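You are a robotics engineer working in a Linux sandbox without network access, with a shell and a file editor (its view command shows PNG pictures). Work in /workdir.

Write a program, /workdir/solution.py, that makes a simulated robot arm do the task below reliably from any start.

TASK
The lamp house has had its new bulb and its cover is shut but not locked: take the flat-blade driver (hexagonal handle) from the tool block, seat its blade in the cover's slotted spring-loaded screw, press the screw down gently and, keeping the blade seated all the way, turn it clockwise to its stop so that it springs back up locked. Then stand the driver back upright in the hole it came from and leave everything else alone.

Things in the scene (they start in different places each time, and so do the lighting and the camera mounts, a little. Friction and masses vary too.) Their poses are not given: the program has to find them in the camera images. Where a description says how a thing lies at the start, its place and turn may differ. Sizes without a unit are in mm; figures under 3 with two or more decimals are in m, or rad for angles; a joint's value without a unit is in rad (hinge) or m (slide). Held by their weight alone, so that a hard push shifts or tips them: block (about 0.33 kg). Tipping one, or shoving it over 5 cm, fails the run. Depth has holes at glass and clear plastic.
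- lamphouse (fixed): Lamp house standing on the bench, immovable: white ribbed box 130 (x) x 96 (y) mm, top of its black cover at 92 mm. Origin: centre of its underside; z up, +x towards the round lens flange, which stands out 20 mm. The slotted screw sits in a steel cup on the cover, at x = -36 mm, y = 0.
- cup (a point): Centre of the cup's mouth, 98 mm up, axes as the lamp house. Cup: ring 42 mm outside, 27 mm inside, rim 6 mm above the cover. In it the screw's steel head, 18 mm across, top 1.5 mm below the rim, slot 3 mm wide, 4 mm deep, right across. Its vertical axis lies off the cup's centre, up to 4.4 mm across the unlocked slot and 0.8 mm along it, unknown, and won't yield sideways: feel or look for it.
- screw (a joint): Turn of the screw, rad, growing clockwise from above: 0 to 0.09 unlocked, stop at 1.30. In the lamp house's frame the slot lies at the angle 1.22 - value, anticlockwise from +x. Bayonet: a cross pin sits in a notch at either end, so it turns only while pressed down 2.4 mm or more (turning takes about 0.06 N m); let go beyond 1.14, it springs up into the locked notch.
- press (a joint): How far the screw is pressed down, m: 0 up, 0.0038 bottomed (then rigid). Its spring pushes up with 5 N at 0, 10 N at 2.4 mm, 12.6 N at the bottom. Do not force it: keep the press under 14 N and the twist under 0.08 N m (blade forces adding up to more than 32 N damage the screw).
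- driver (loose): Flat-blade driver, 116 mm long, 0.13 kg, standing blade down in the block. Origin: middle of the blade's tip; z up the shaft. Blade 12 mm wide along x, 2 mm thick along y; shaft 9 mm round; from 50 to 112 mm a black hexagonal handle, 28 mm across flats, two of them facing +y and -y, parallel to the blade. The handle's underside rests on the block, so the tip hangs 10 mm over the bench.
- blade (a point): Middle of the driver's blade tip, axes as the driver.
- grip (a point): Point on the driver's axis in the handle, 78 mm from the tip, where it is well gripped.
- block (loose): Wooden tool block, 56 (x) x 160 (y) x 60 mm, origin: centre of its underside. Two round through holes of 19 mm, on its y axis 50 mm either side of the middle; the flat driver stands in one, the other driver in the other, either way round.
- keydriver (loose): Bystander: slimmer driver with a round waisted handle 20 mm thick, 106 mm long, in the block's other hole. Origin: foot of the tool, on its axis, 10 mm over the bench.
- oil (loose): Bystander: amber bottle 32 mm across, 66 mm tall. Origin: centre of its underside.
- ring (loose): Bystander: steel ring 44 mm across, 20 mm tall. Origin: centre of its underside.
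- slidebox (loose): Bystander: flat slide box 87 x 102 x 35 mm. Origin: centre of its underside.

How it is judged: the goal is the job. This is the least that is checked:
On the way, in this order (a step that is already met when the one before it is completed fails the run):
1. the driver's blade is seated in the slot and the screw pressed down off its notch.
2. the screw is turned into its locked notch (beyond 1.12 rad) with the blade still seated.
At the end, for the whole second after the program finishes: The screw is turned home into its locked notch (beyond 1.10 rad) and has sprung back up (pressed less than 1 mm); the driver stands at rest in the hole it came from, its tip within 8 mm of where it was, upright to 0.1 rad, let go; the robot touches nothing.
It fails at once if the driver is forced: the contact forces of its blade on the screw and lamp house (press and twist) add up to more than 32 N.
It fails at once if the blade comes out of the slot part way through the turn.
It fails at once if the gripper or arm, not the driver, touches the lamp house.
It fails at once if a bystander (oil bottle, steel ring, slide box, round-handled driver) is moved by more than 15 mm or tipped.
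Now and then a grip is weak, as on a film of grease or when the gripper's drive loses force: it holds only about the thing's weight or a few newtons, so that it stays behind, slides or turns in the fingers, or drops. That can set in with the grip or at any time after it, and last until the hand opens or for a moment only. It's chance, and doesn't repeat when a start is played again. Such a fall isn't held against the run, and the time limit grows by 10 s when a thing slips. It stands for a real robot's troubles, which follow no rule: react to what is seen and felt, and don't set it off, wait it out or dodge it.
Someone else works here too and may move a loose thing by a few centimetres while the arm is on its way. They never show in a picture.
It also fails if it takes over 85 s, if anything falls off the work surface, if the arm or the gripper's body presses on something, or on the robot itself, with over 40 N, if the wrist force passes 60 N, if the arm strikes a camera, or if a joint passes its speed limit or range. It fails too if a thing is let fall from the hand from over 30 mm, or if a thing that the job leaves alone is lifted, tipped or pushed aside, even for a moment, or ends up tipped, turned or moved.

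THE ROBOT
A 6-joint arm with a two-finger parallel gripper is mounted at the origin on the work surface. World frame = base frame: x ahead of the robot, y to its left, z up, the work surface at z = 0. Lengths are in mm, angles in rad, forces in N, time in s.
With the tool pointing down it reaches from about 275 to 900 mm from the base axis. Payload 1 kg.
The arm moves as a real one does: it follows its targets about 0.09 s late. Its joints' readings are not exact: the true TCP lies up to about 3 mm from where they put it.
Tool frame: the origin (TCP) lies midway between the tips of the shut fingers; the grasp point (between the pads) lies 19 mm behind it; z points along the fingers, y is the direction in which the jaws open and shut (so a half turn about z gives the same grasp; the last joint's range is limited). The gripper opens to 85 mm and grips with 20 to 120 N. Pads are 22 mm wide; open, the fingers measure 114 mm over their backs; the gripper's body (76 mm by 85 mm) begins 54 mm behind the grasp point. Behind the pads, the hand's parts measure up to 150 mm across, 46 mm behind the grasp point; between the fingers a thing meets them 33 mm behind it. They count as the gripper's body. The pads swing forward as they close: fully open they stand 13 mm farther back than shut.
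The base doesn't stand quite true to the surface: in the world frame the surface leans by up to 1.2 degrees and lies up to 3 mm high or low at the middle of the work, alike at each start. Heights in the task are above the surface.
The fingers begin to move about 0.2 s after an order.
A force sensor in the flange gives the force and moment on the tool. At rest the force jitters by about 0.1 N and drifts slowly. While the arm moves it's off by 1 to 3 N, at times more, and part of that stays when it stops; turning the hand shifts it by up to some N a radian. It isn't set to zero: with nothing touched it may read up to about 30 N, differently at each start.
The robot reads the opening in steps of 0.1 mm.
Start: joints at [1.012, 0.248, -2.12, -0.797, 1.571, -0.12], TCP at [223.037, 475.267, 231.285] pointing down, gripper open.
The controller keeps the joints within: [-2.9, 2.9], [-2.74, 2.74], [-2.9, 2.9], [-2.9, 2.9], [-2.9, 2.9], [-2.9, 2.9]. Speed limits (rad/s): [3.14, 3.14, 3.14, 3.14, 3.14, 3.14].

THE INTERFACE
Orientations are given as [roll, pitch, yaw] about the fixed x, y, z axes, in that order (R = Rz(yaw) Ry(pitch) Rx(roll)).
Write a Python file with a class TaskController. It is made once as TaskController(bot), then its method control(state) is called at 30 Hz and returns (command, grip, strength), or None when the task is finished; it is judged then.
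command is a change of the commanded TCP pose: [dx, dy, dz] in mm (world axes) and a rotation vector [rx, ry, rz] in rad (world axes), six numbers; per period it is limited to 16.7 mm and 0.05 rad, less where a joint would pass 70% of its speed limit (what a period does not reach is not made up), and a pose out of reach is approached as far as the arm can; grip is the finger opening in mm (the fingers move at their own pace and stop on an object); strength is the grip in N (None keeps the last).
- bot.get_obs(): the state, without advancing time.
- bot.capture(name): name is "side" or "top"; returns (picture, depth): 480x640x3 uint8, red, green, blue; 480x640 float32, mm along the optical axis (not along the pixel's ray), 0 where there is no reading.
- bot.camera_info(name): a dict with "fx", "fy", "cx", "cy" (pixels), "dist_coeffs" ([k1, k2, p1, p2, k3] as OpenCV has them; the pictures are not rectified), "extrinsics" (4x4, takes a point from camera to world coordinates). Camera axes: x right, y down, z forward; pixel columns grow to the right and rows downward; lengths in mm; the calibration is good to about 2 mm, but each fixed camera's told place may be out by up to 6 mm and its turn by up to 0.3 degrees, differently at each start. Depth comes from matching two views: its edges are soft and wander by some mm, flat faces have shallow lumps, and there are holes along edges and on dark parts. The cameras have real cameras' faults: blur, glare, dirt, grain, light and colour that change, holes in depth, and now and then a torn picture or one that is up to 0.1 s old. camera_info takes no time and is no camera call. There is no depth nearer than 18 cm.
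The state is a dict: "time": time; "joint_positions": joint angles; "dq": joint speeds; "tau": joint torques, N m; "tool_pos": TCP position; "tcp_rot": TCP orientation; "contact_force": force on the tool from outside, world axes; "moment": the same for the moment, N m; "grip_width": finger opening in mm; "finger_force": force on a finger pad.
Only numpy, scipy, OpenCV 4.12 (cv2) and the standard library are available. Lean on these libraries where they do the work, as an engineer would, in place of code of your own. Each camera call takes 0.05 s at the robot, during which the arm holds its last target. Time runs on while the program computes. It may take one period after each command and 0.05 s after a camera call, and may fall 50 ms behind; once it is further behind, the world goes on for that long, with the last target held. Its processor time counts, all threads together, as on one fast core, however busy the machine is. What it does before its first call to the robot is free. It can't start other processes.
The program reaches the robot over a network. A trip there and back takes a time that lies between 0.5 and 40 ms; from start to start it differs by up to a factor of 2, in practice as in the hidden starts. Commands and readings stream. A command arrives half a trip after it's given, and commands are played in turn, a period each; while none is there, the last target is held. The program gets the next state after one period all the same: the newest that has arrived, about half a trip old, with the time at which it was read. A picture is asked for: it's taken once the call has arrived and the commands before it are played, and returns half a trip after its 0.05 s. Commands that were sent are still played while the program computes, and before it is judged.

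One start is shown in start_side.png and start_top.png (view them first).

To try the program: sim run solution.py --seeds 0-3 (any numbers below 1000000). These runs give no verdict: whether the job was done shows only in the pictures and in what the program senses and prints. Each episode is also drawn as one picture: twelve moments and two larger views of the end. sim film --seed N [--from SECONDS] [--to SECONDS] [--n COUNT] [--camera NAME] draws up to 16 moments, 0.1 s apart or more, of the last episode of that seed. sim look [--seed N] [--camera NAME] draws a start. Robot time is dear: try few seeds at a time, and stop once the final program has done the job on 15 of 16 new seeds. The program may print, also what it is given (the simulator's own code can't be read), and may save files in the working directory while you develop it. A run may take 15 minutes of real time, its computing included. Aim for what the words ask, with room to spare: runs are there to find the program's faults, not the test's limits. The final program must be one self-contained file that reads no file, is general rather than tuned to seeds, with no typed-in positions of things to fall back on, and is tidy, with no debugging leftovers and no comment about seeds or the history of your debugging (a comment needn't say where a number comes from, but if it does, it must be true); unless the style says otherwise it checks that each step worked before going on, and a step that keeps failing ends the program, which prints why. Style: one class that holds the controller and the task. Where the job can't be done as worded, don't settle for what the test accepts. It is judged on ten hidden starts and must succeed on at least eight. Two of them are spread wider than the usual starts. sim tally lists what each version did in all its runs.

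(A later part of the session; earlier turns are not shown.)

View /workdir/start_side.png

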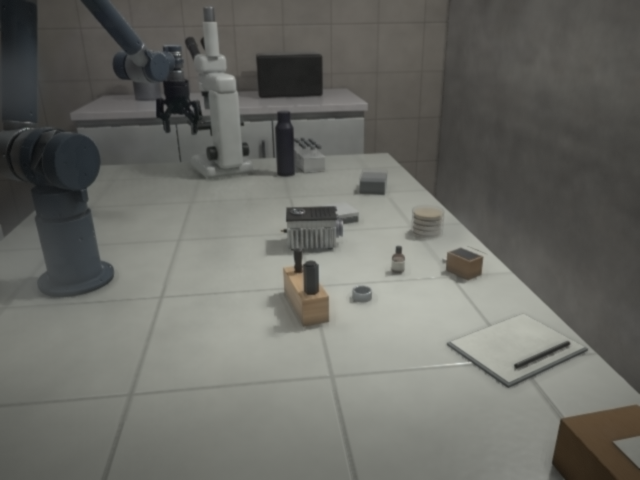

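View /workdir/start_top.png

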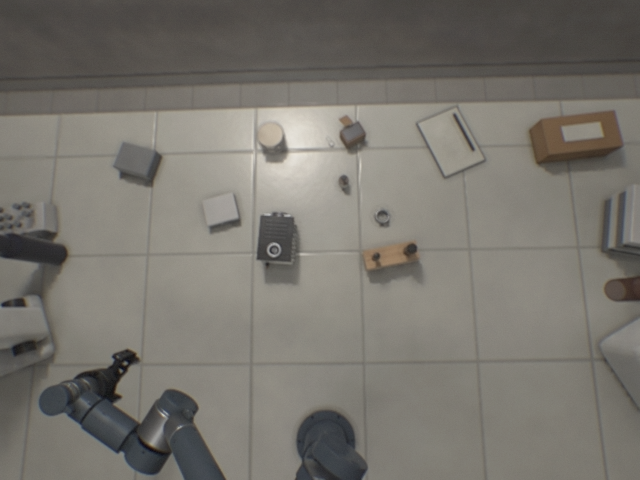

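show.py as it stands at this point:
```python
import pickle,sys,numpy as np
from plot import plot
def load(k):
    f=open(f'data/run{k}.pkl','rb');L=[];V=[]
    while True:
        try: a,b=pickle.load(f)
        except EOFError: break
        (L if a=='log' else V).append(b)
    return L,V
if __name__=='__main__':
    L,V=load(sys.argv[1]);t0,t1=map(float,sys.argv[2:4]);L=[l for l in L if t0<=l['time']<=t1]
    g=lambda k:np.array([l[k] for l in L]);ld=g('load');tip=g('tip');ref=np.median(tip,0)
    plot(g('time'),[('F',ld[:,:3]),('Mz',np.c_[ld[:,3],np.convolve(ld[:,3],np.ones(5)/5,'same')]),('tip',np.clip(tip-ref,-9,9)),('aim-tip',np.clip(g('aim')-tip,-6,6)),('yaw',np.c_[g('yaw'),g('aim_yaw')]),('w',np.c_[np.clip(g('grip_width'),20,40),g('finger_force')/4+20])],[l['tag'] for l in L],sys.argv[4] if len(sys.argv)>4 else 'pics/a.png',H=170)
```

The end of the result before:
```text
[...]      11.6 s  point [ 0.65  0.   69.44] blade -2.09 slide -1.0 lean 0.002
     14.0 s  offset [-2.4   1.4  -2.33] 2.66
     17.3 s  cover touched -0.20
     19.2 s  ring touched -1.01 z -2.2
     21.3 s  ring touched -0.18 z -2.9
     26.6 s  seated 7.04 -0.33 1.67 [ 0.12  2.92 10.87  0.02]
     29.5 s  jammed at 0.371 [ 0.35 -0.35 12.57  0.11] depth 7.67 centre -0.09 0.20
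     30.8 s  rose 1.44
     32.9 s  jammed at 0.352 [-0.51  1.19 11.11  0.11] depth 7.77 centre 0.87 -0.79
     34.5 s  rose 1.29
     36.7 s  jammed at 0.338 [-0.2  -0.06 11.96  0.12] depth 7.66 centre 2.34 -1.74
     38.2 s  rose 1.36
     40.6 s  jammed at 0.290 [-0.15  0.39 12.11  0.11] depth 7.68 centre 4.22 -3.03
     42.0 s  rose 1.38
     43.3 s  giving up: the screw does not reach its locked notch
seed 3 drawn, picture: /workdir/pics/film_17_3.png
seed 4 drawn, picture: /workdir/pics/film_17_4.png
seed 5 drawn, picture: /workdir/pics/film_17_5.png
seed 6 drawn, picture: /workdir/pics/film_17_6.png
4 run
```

```bash
cd /workdir; sed -i 's/except EOFError: break/except Exception: break/' show.py; python3 show.py 4 22 30 pics/a.png; python3 show.py 5 21 58 pics/b.png; python3 show.py 6 21 36 pics/c.png; python3 show.py 3 21 34 pics/d.png
```

View /workdir/pics/a.png

View /workdir/pics/b.png

View /workdir/pics/c.png

View /workdir/pics/d.png

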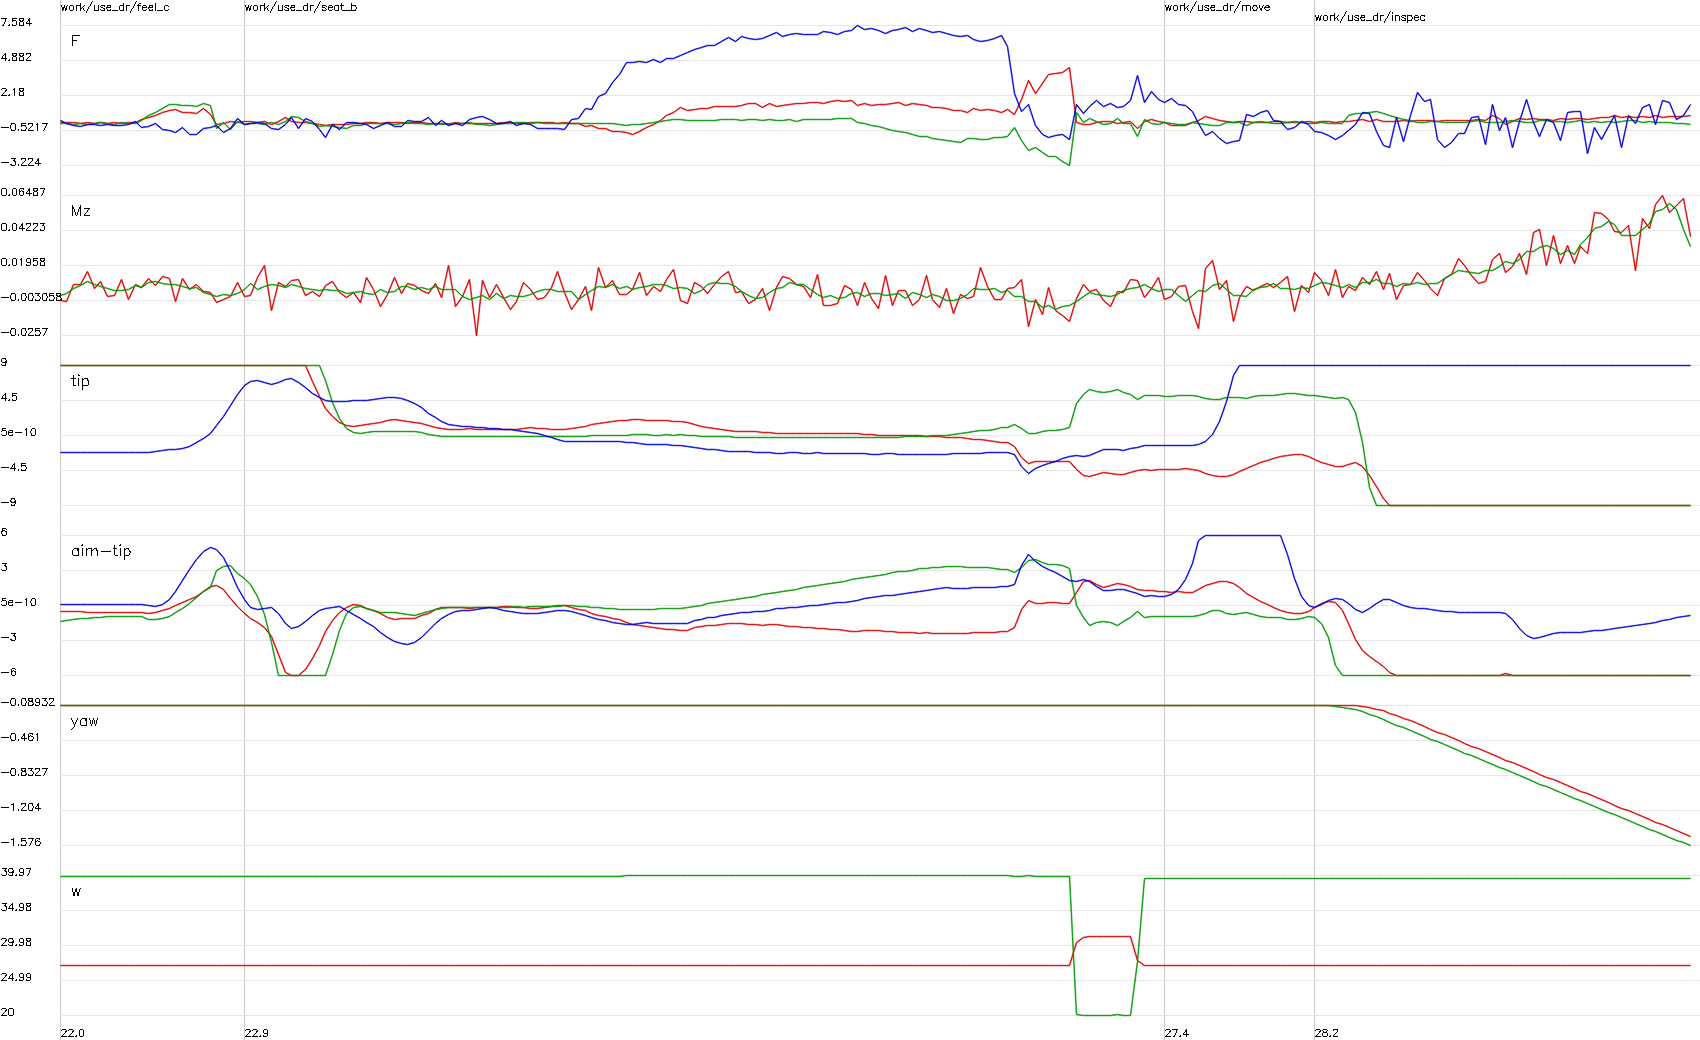

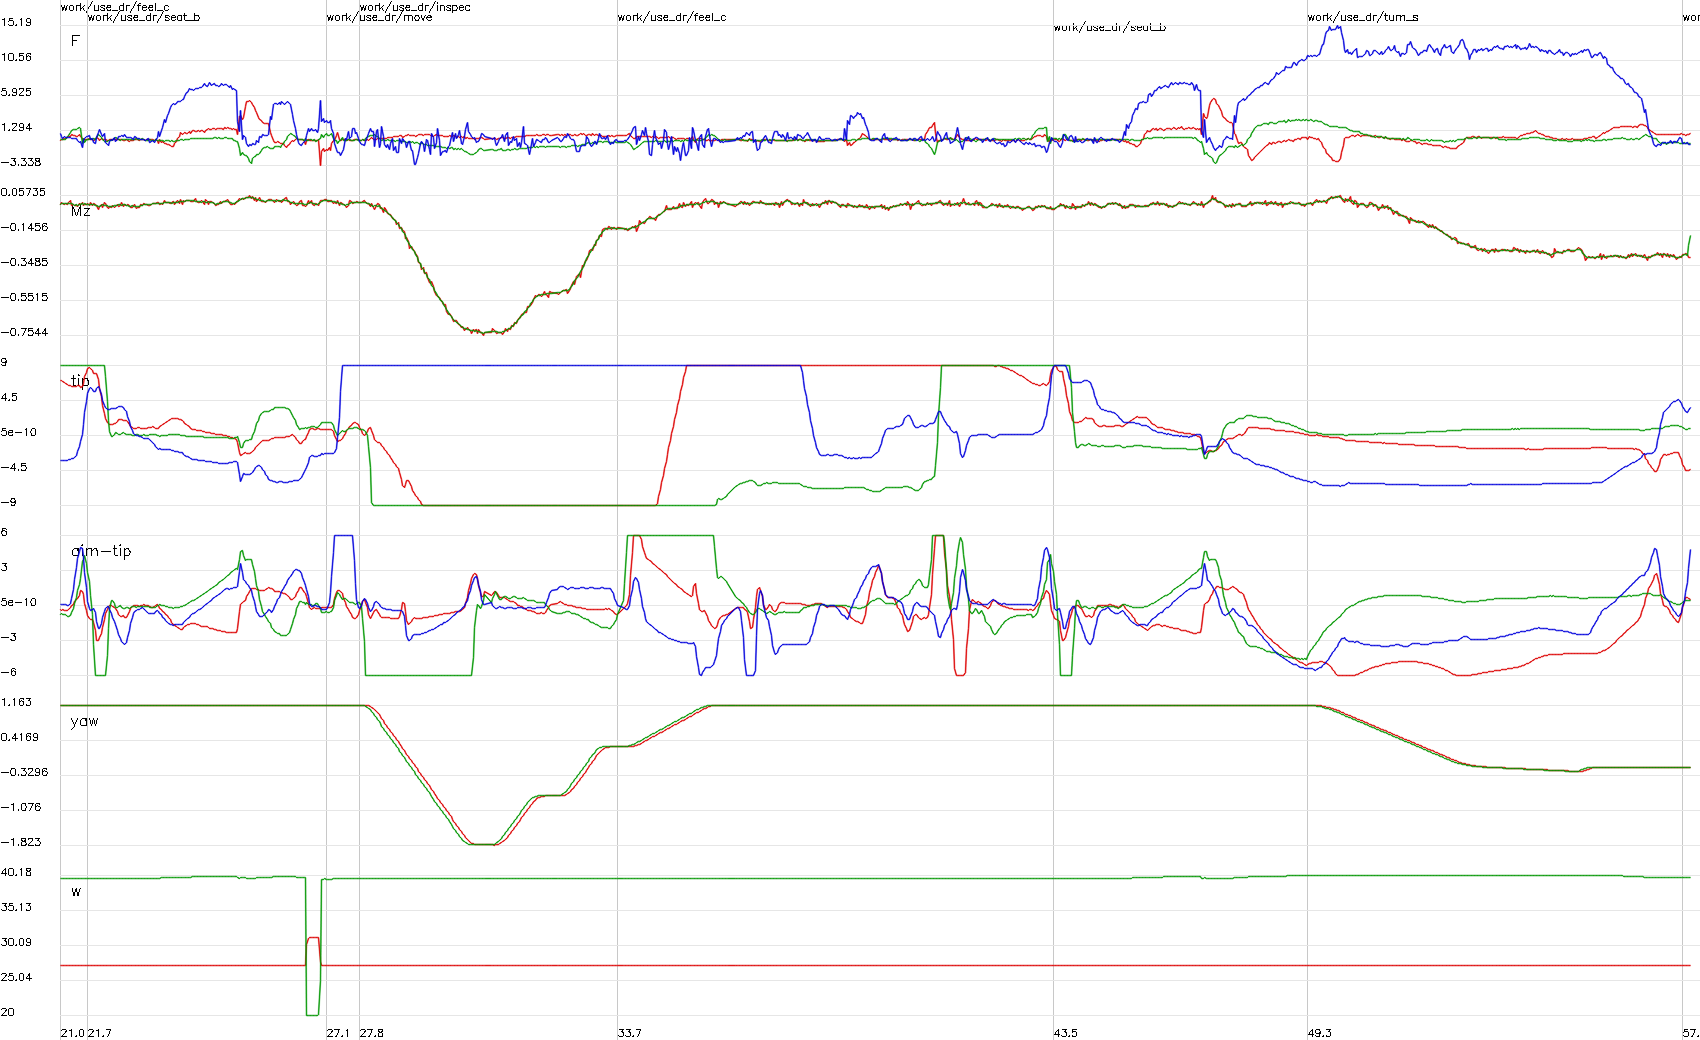

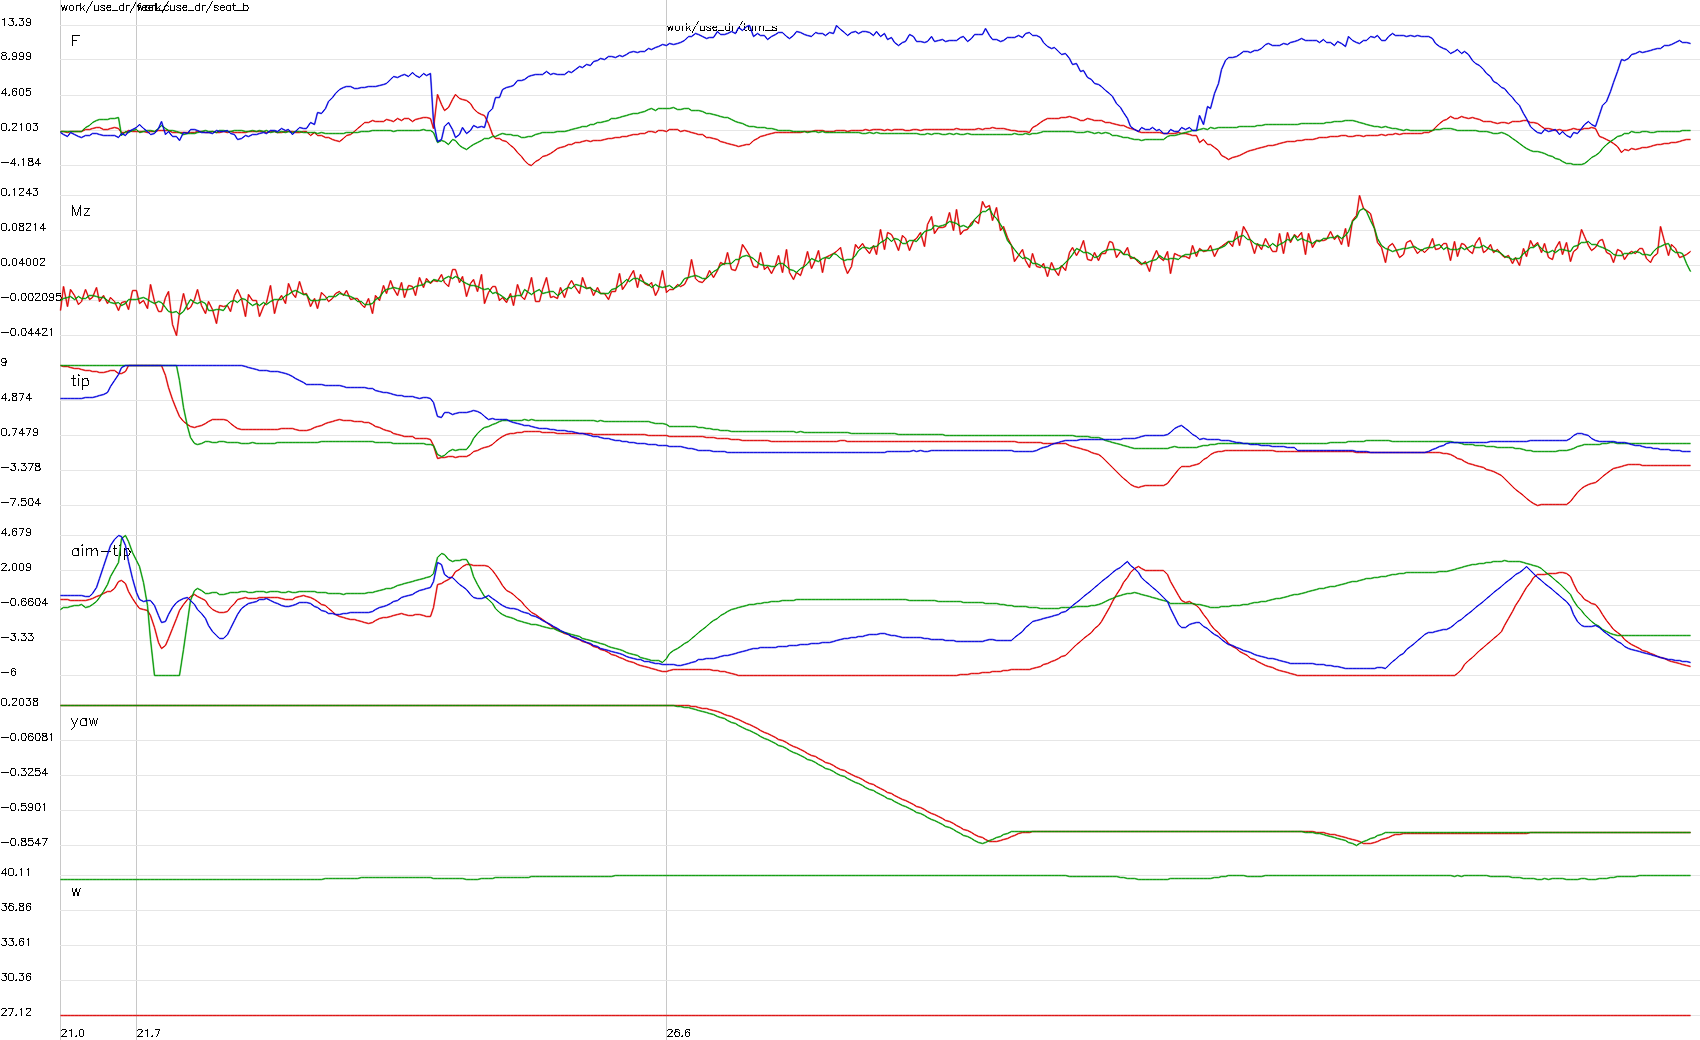

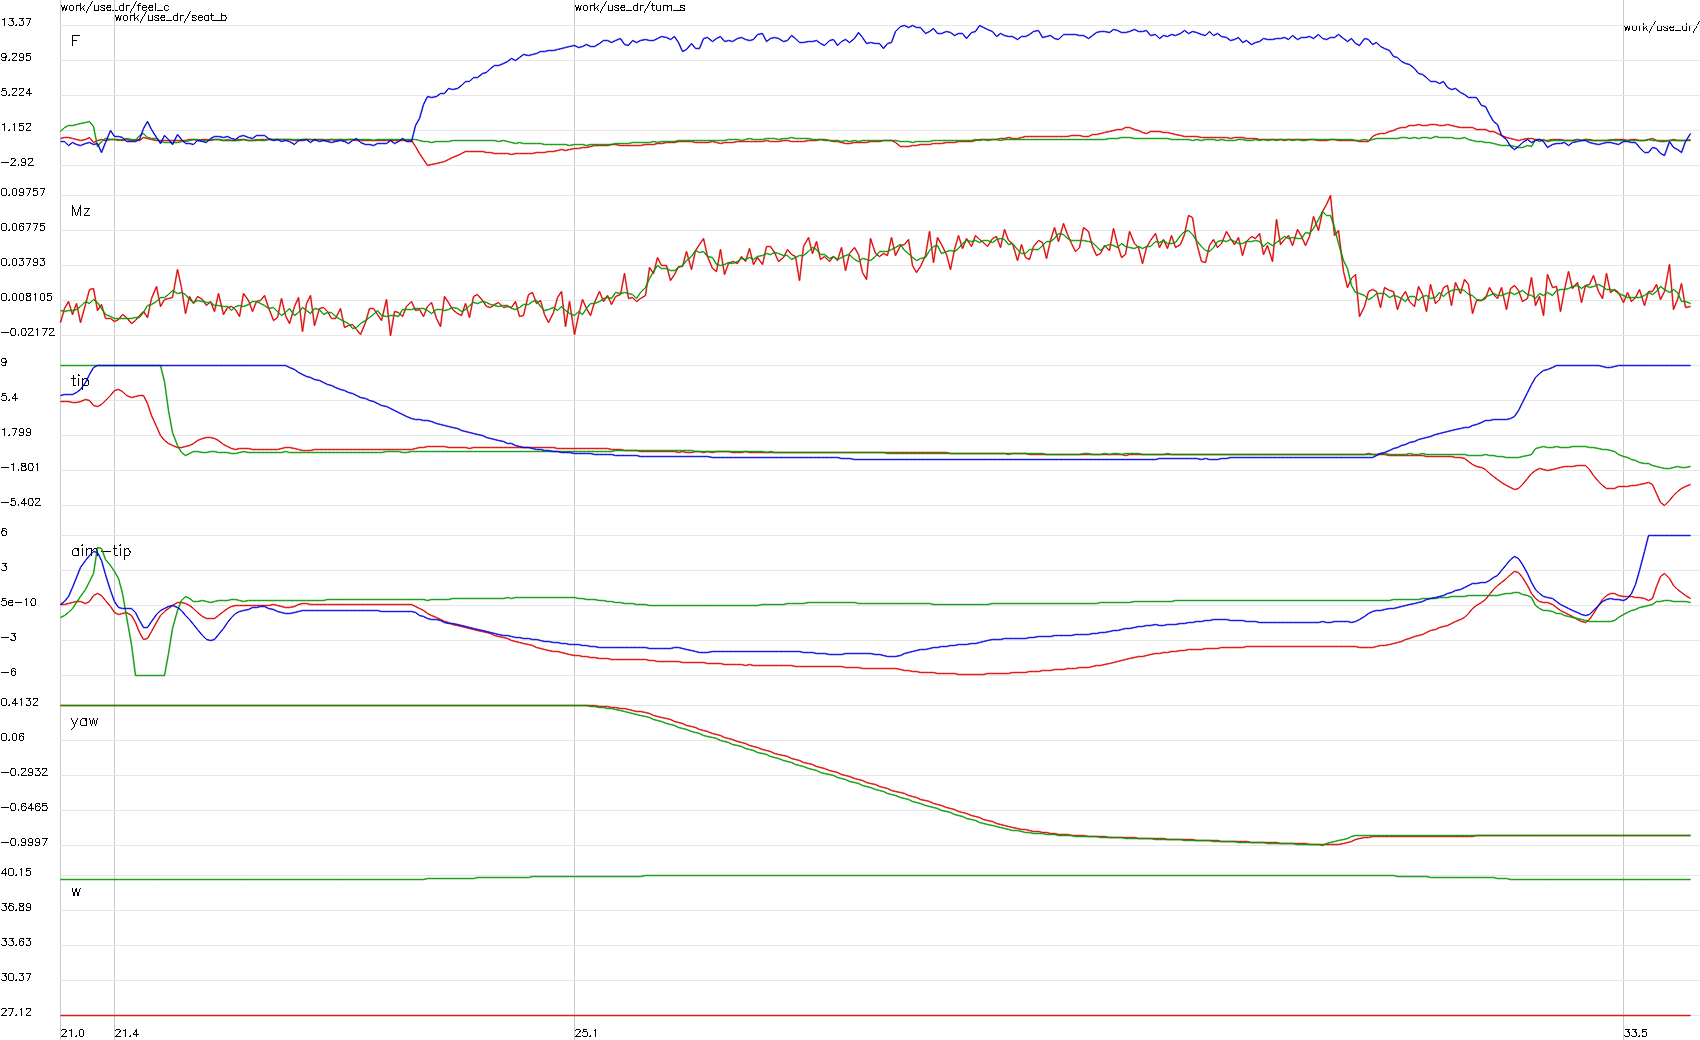

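```bash
cd /workdir; cat > v8.py <<'E'
from show import *
import cv2
im=np.full((4*330,1600,3),255,np.uint8)
for r,k in enumerate((3,4,5,6)):
    L,V=load(k);g=lambda k:np.array([l[k] for l in L]);q=g('joint_positions')[:,5];M=g('moment');F=g('contact_force');t=g('time')
    free=np.array([not any(x in l['tag'] for x in('seat','turn','fetch','insert')) for l in L])
    for c,(Y,nm) in enumerate(((M[:,2],'Mz'),(M[:,0],'Mx'),(M[:,1],'My'),(F[:,2],'Fz'))):
        lo,hi=np.percentile(Y[free],[1,99]);cv2.putText(im,f'{k} {nm} {lo:.2f}..{hi:.2f}',(c*400,r*330+15),0,.5,(0,0,0))
        for i in range(len(L)):
            if free[i] or (c==0 and 'turn' in L[i]['tag']):
                col=(0,0,0) if not free[i] else tuple(int(x) for x in cv2.applyColorMap(np.uint8([[t[i]/t[-1]*255]]),cv2.COLORMAP_TURBO)[0,0])
                cv2.circle(im,(int(c*400+200+q[i]*70),int(r*330+300-np.clip((Y[i]-lo)/(hi-lo),-.1,1.2)*240)),1,col,-1)
cv2.imwrite('pics/a.png',im)
E
python3 v8.py; ls -la data | head -30
```

View /workdir/pics/a.png

```text
total 636952
drwxr-xr-x 2 agent agent     4096 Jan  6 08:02 .
drwxr-xr-x 4 agent agent     4096 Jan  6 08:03 ..
-rw-r--r-- 1 agent agent 63126036 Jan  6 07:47 e1_0.pkl
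-rw-r--r-- 1 agent agent 63131478 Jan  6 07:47 e1_1.pkl
-rw-r--r-- 1 agent agent 63123527 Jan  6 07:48 e1_2.pkl
-rw-r--r-- 1 agent agent 28576936 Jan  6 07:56 run1.pkl
-rw-r--r-- 1 agent agent 28611193 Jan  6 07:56 run2.pkl
-rw-r--r-- 1 agent agent 42741491 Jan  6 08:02 run3.pkl
-rw-r--r-- 1 agent agent 67108864 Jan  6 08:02 run4.pkl
-rw-r--r-- 1 agent agent 56682889 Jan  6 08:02 run5.pkl
-rw-r--r-- 1 agent agent 32629626 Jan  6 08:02 run6.pkl
-rw-r--r-- 1 agent agent 25807892 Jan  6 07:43 s0.pkl
-rw-r--r-- 1 agent agent 25807892 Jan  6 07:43 s1.pkl
-rw-r--r-- 1 agent agent 25807892 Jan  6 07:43 s2.pkl
-rw-r--r-- 1 agent agent 25807892 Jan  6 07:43 s3.pkl
-rw-r--r-- 1 agent agent 25807892 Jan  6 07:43 s4.pkl
-rw-r--r-- 1 agent agent 25807892 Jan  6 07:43 s5.pkl
-rw-r--r-- 1 agent agent 25807892 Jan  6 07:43 s6.pkl
-rw-r--r-- 1 agent agent 25807892 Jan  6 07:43 s7.pkl
```

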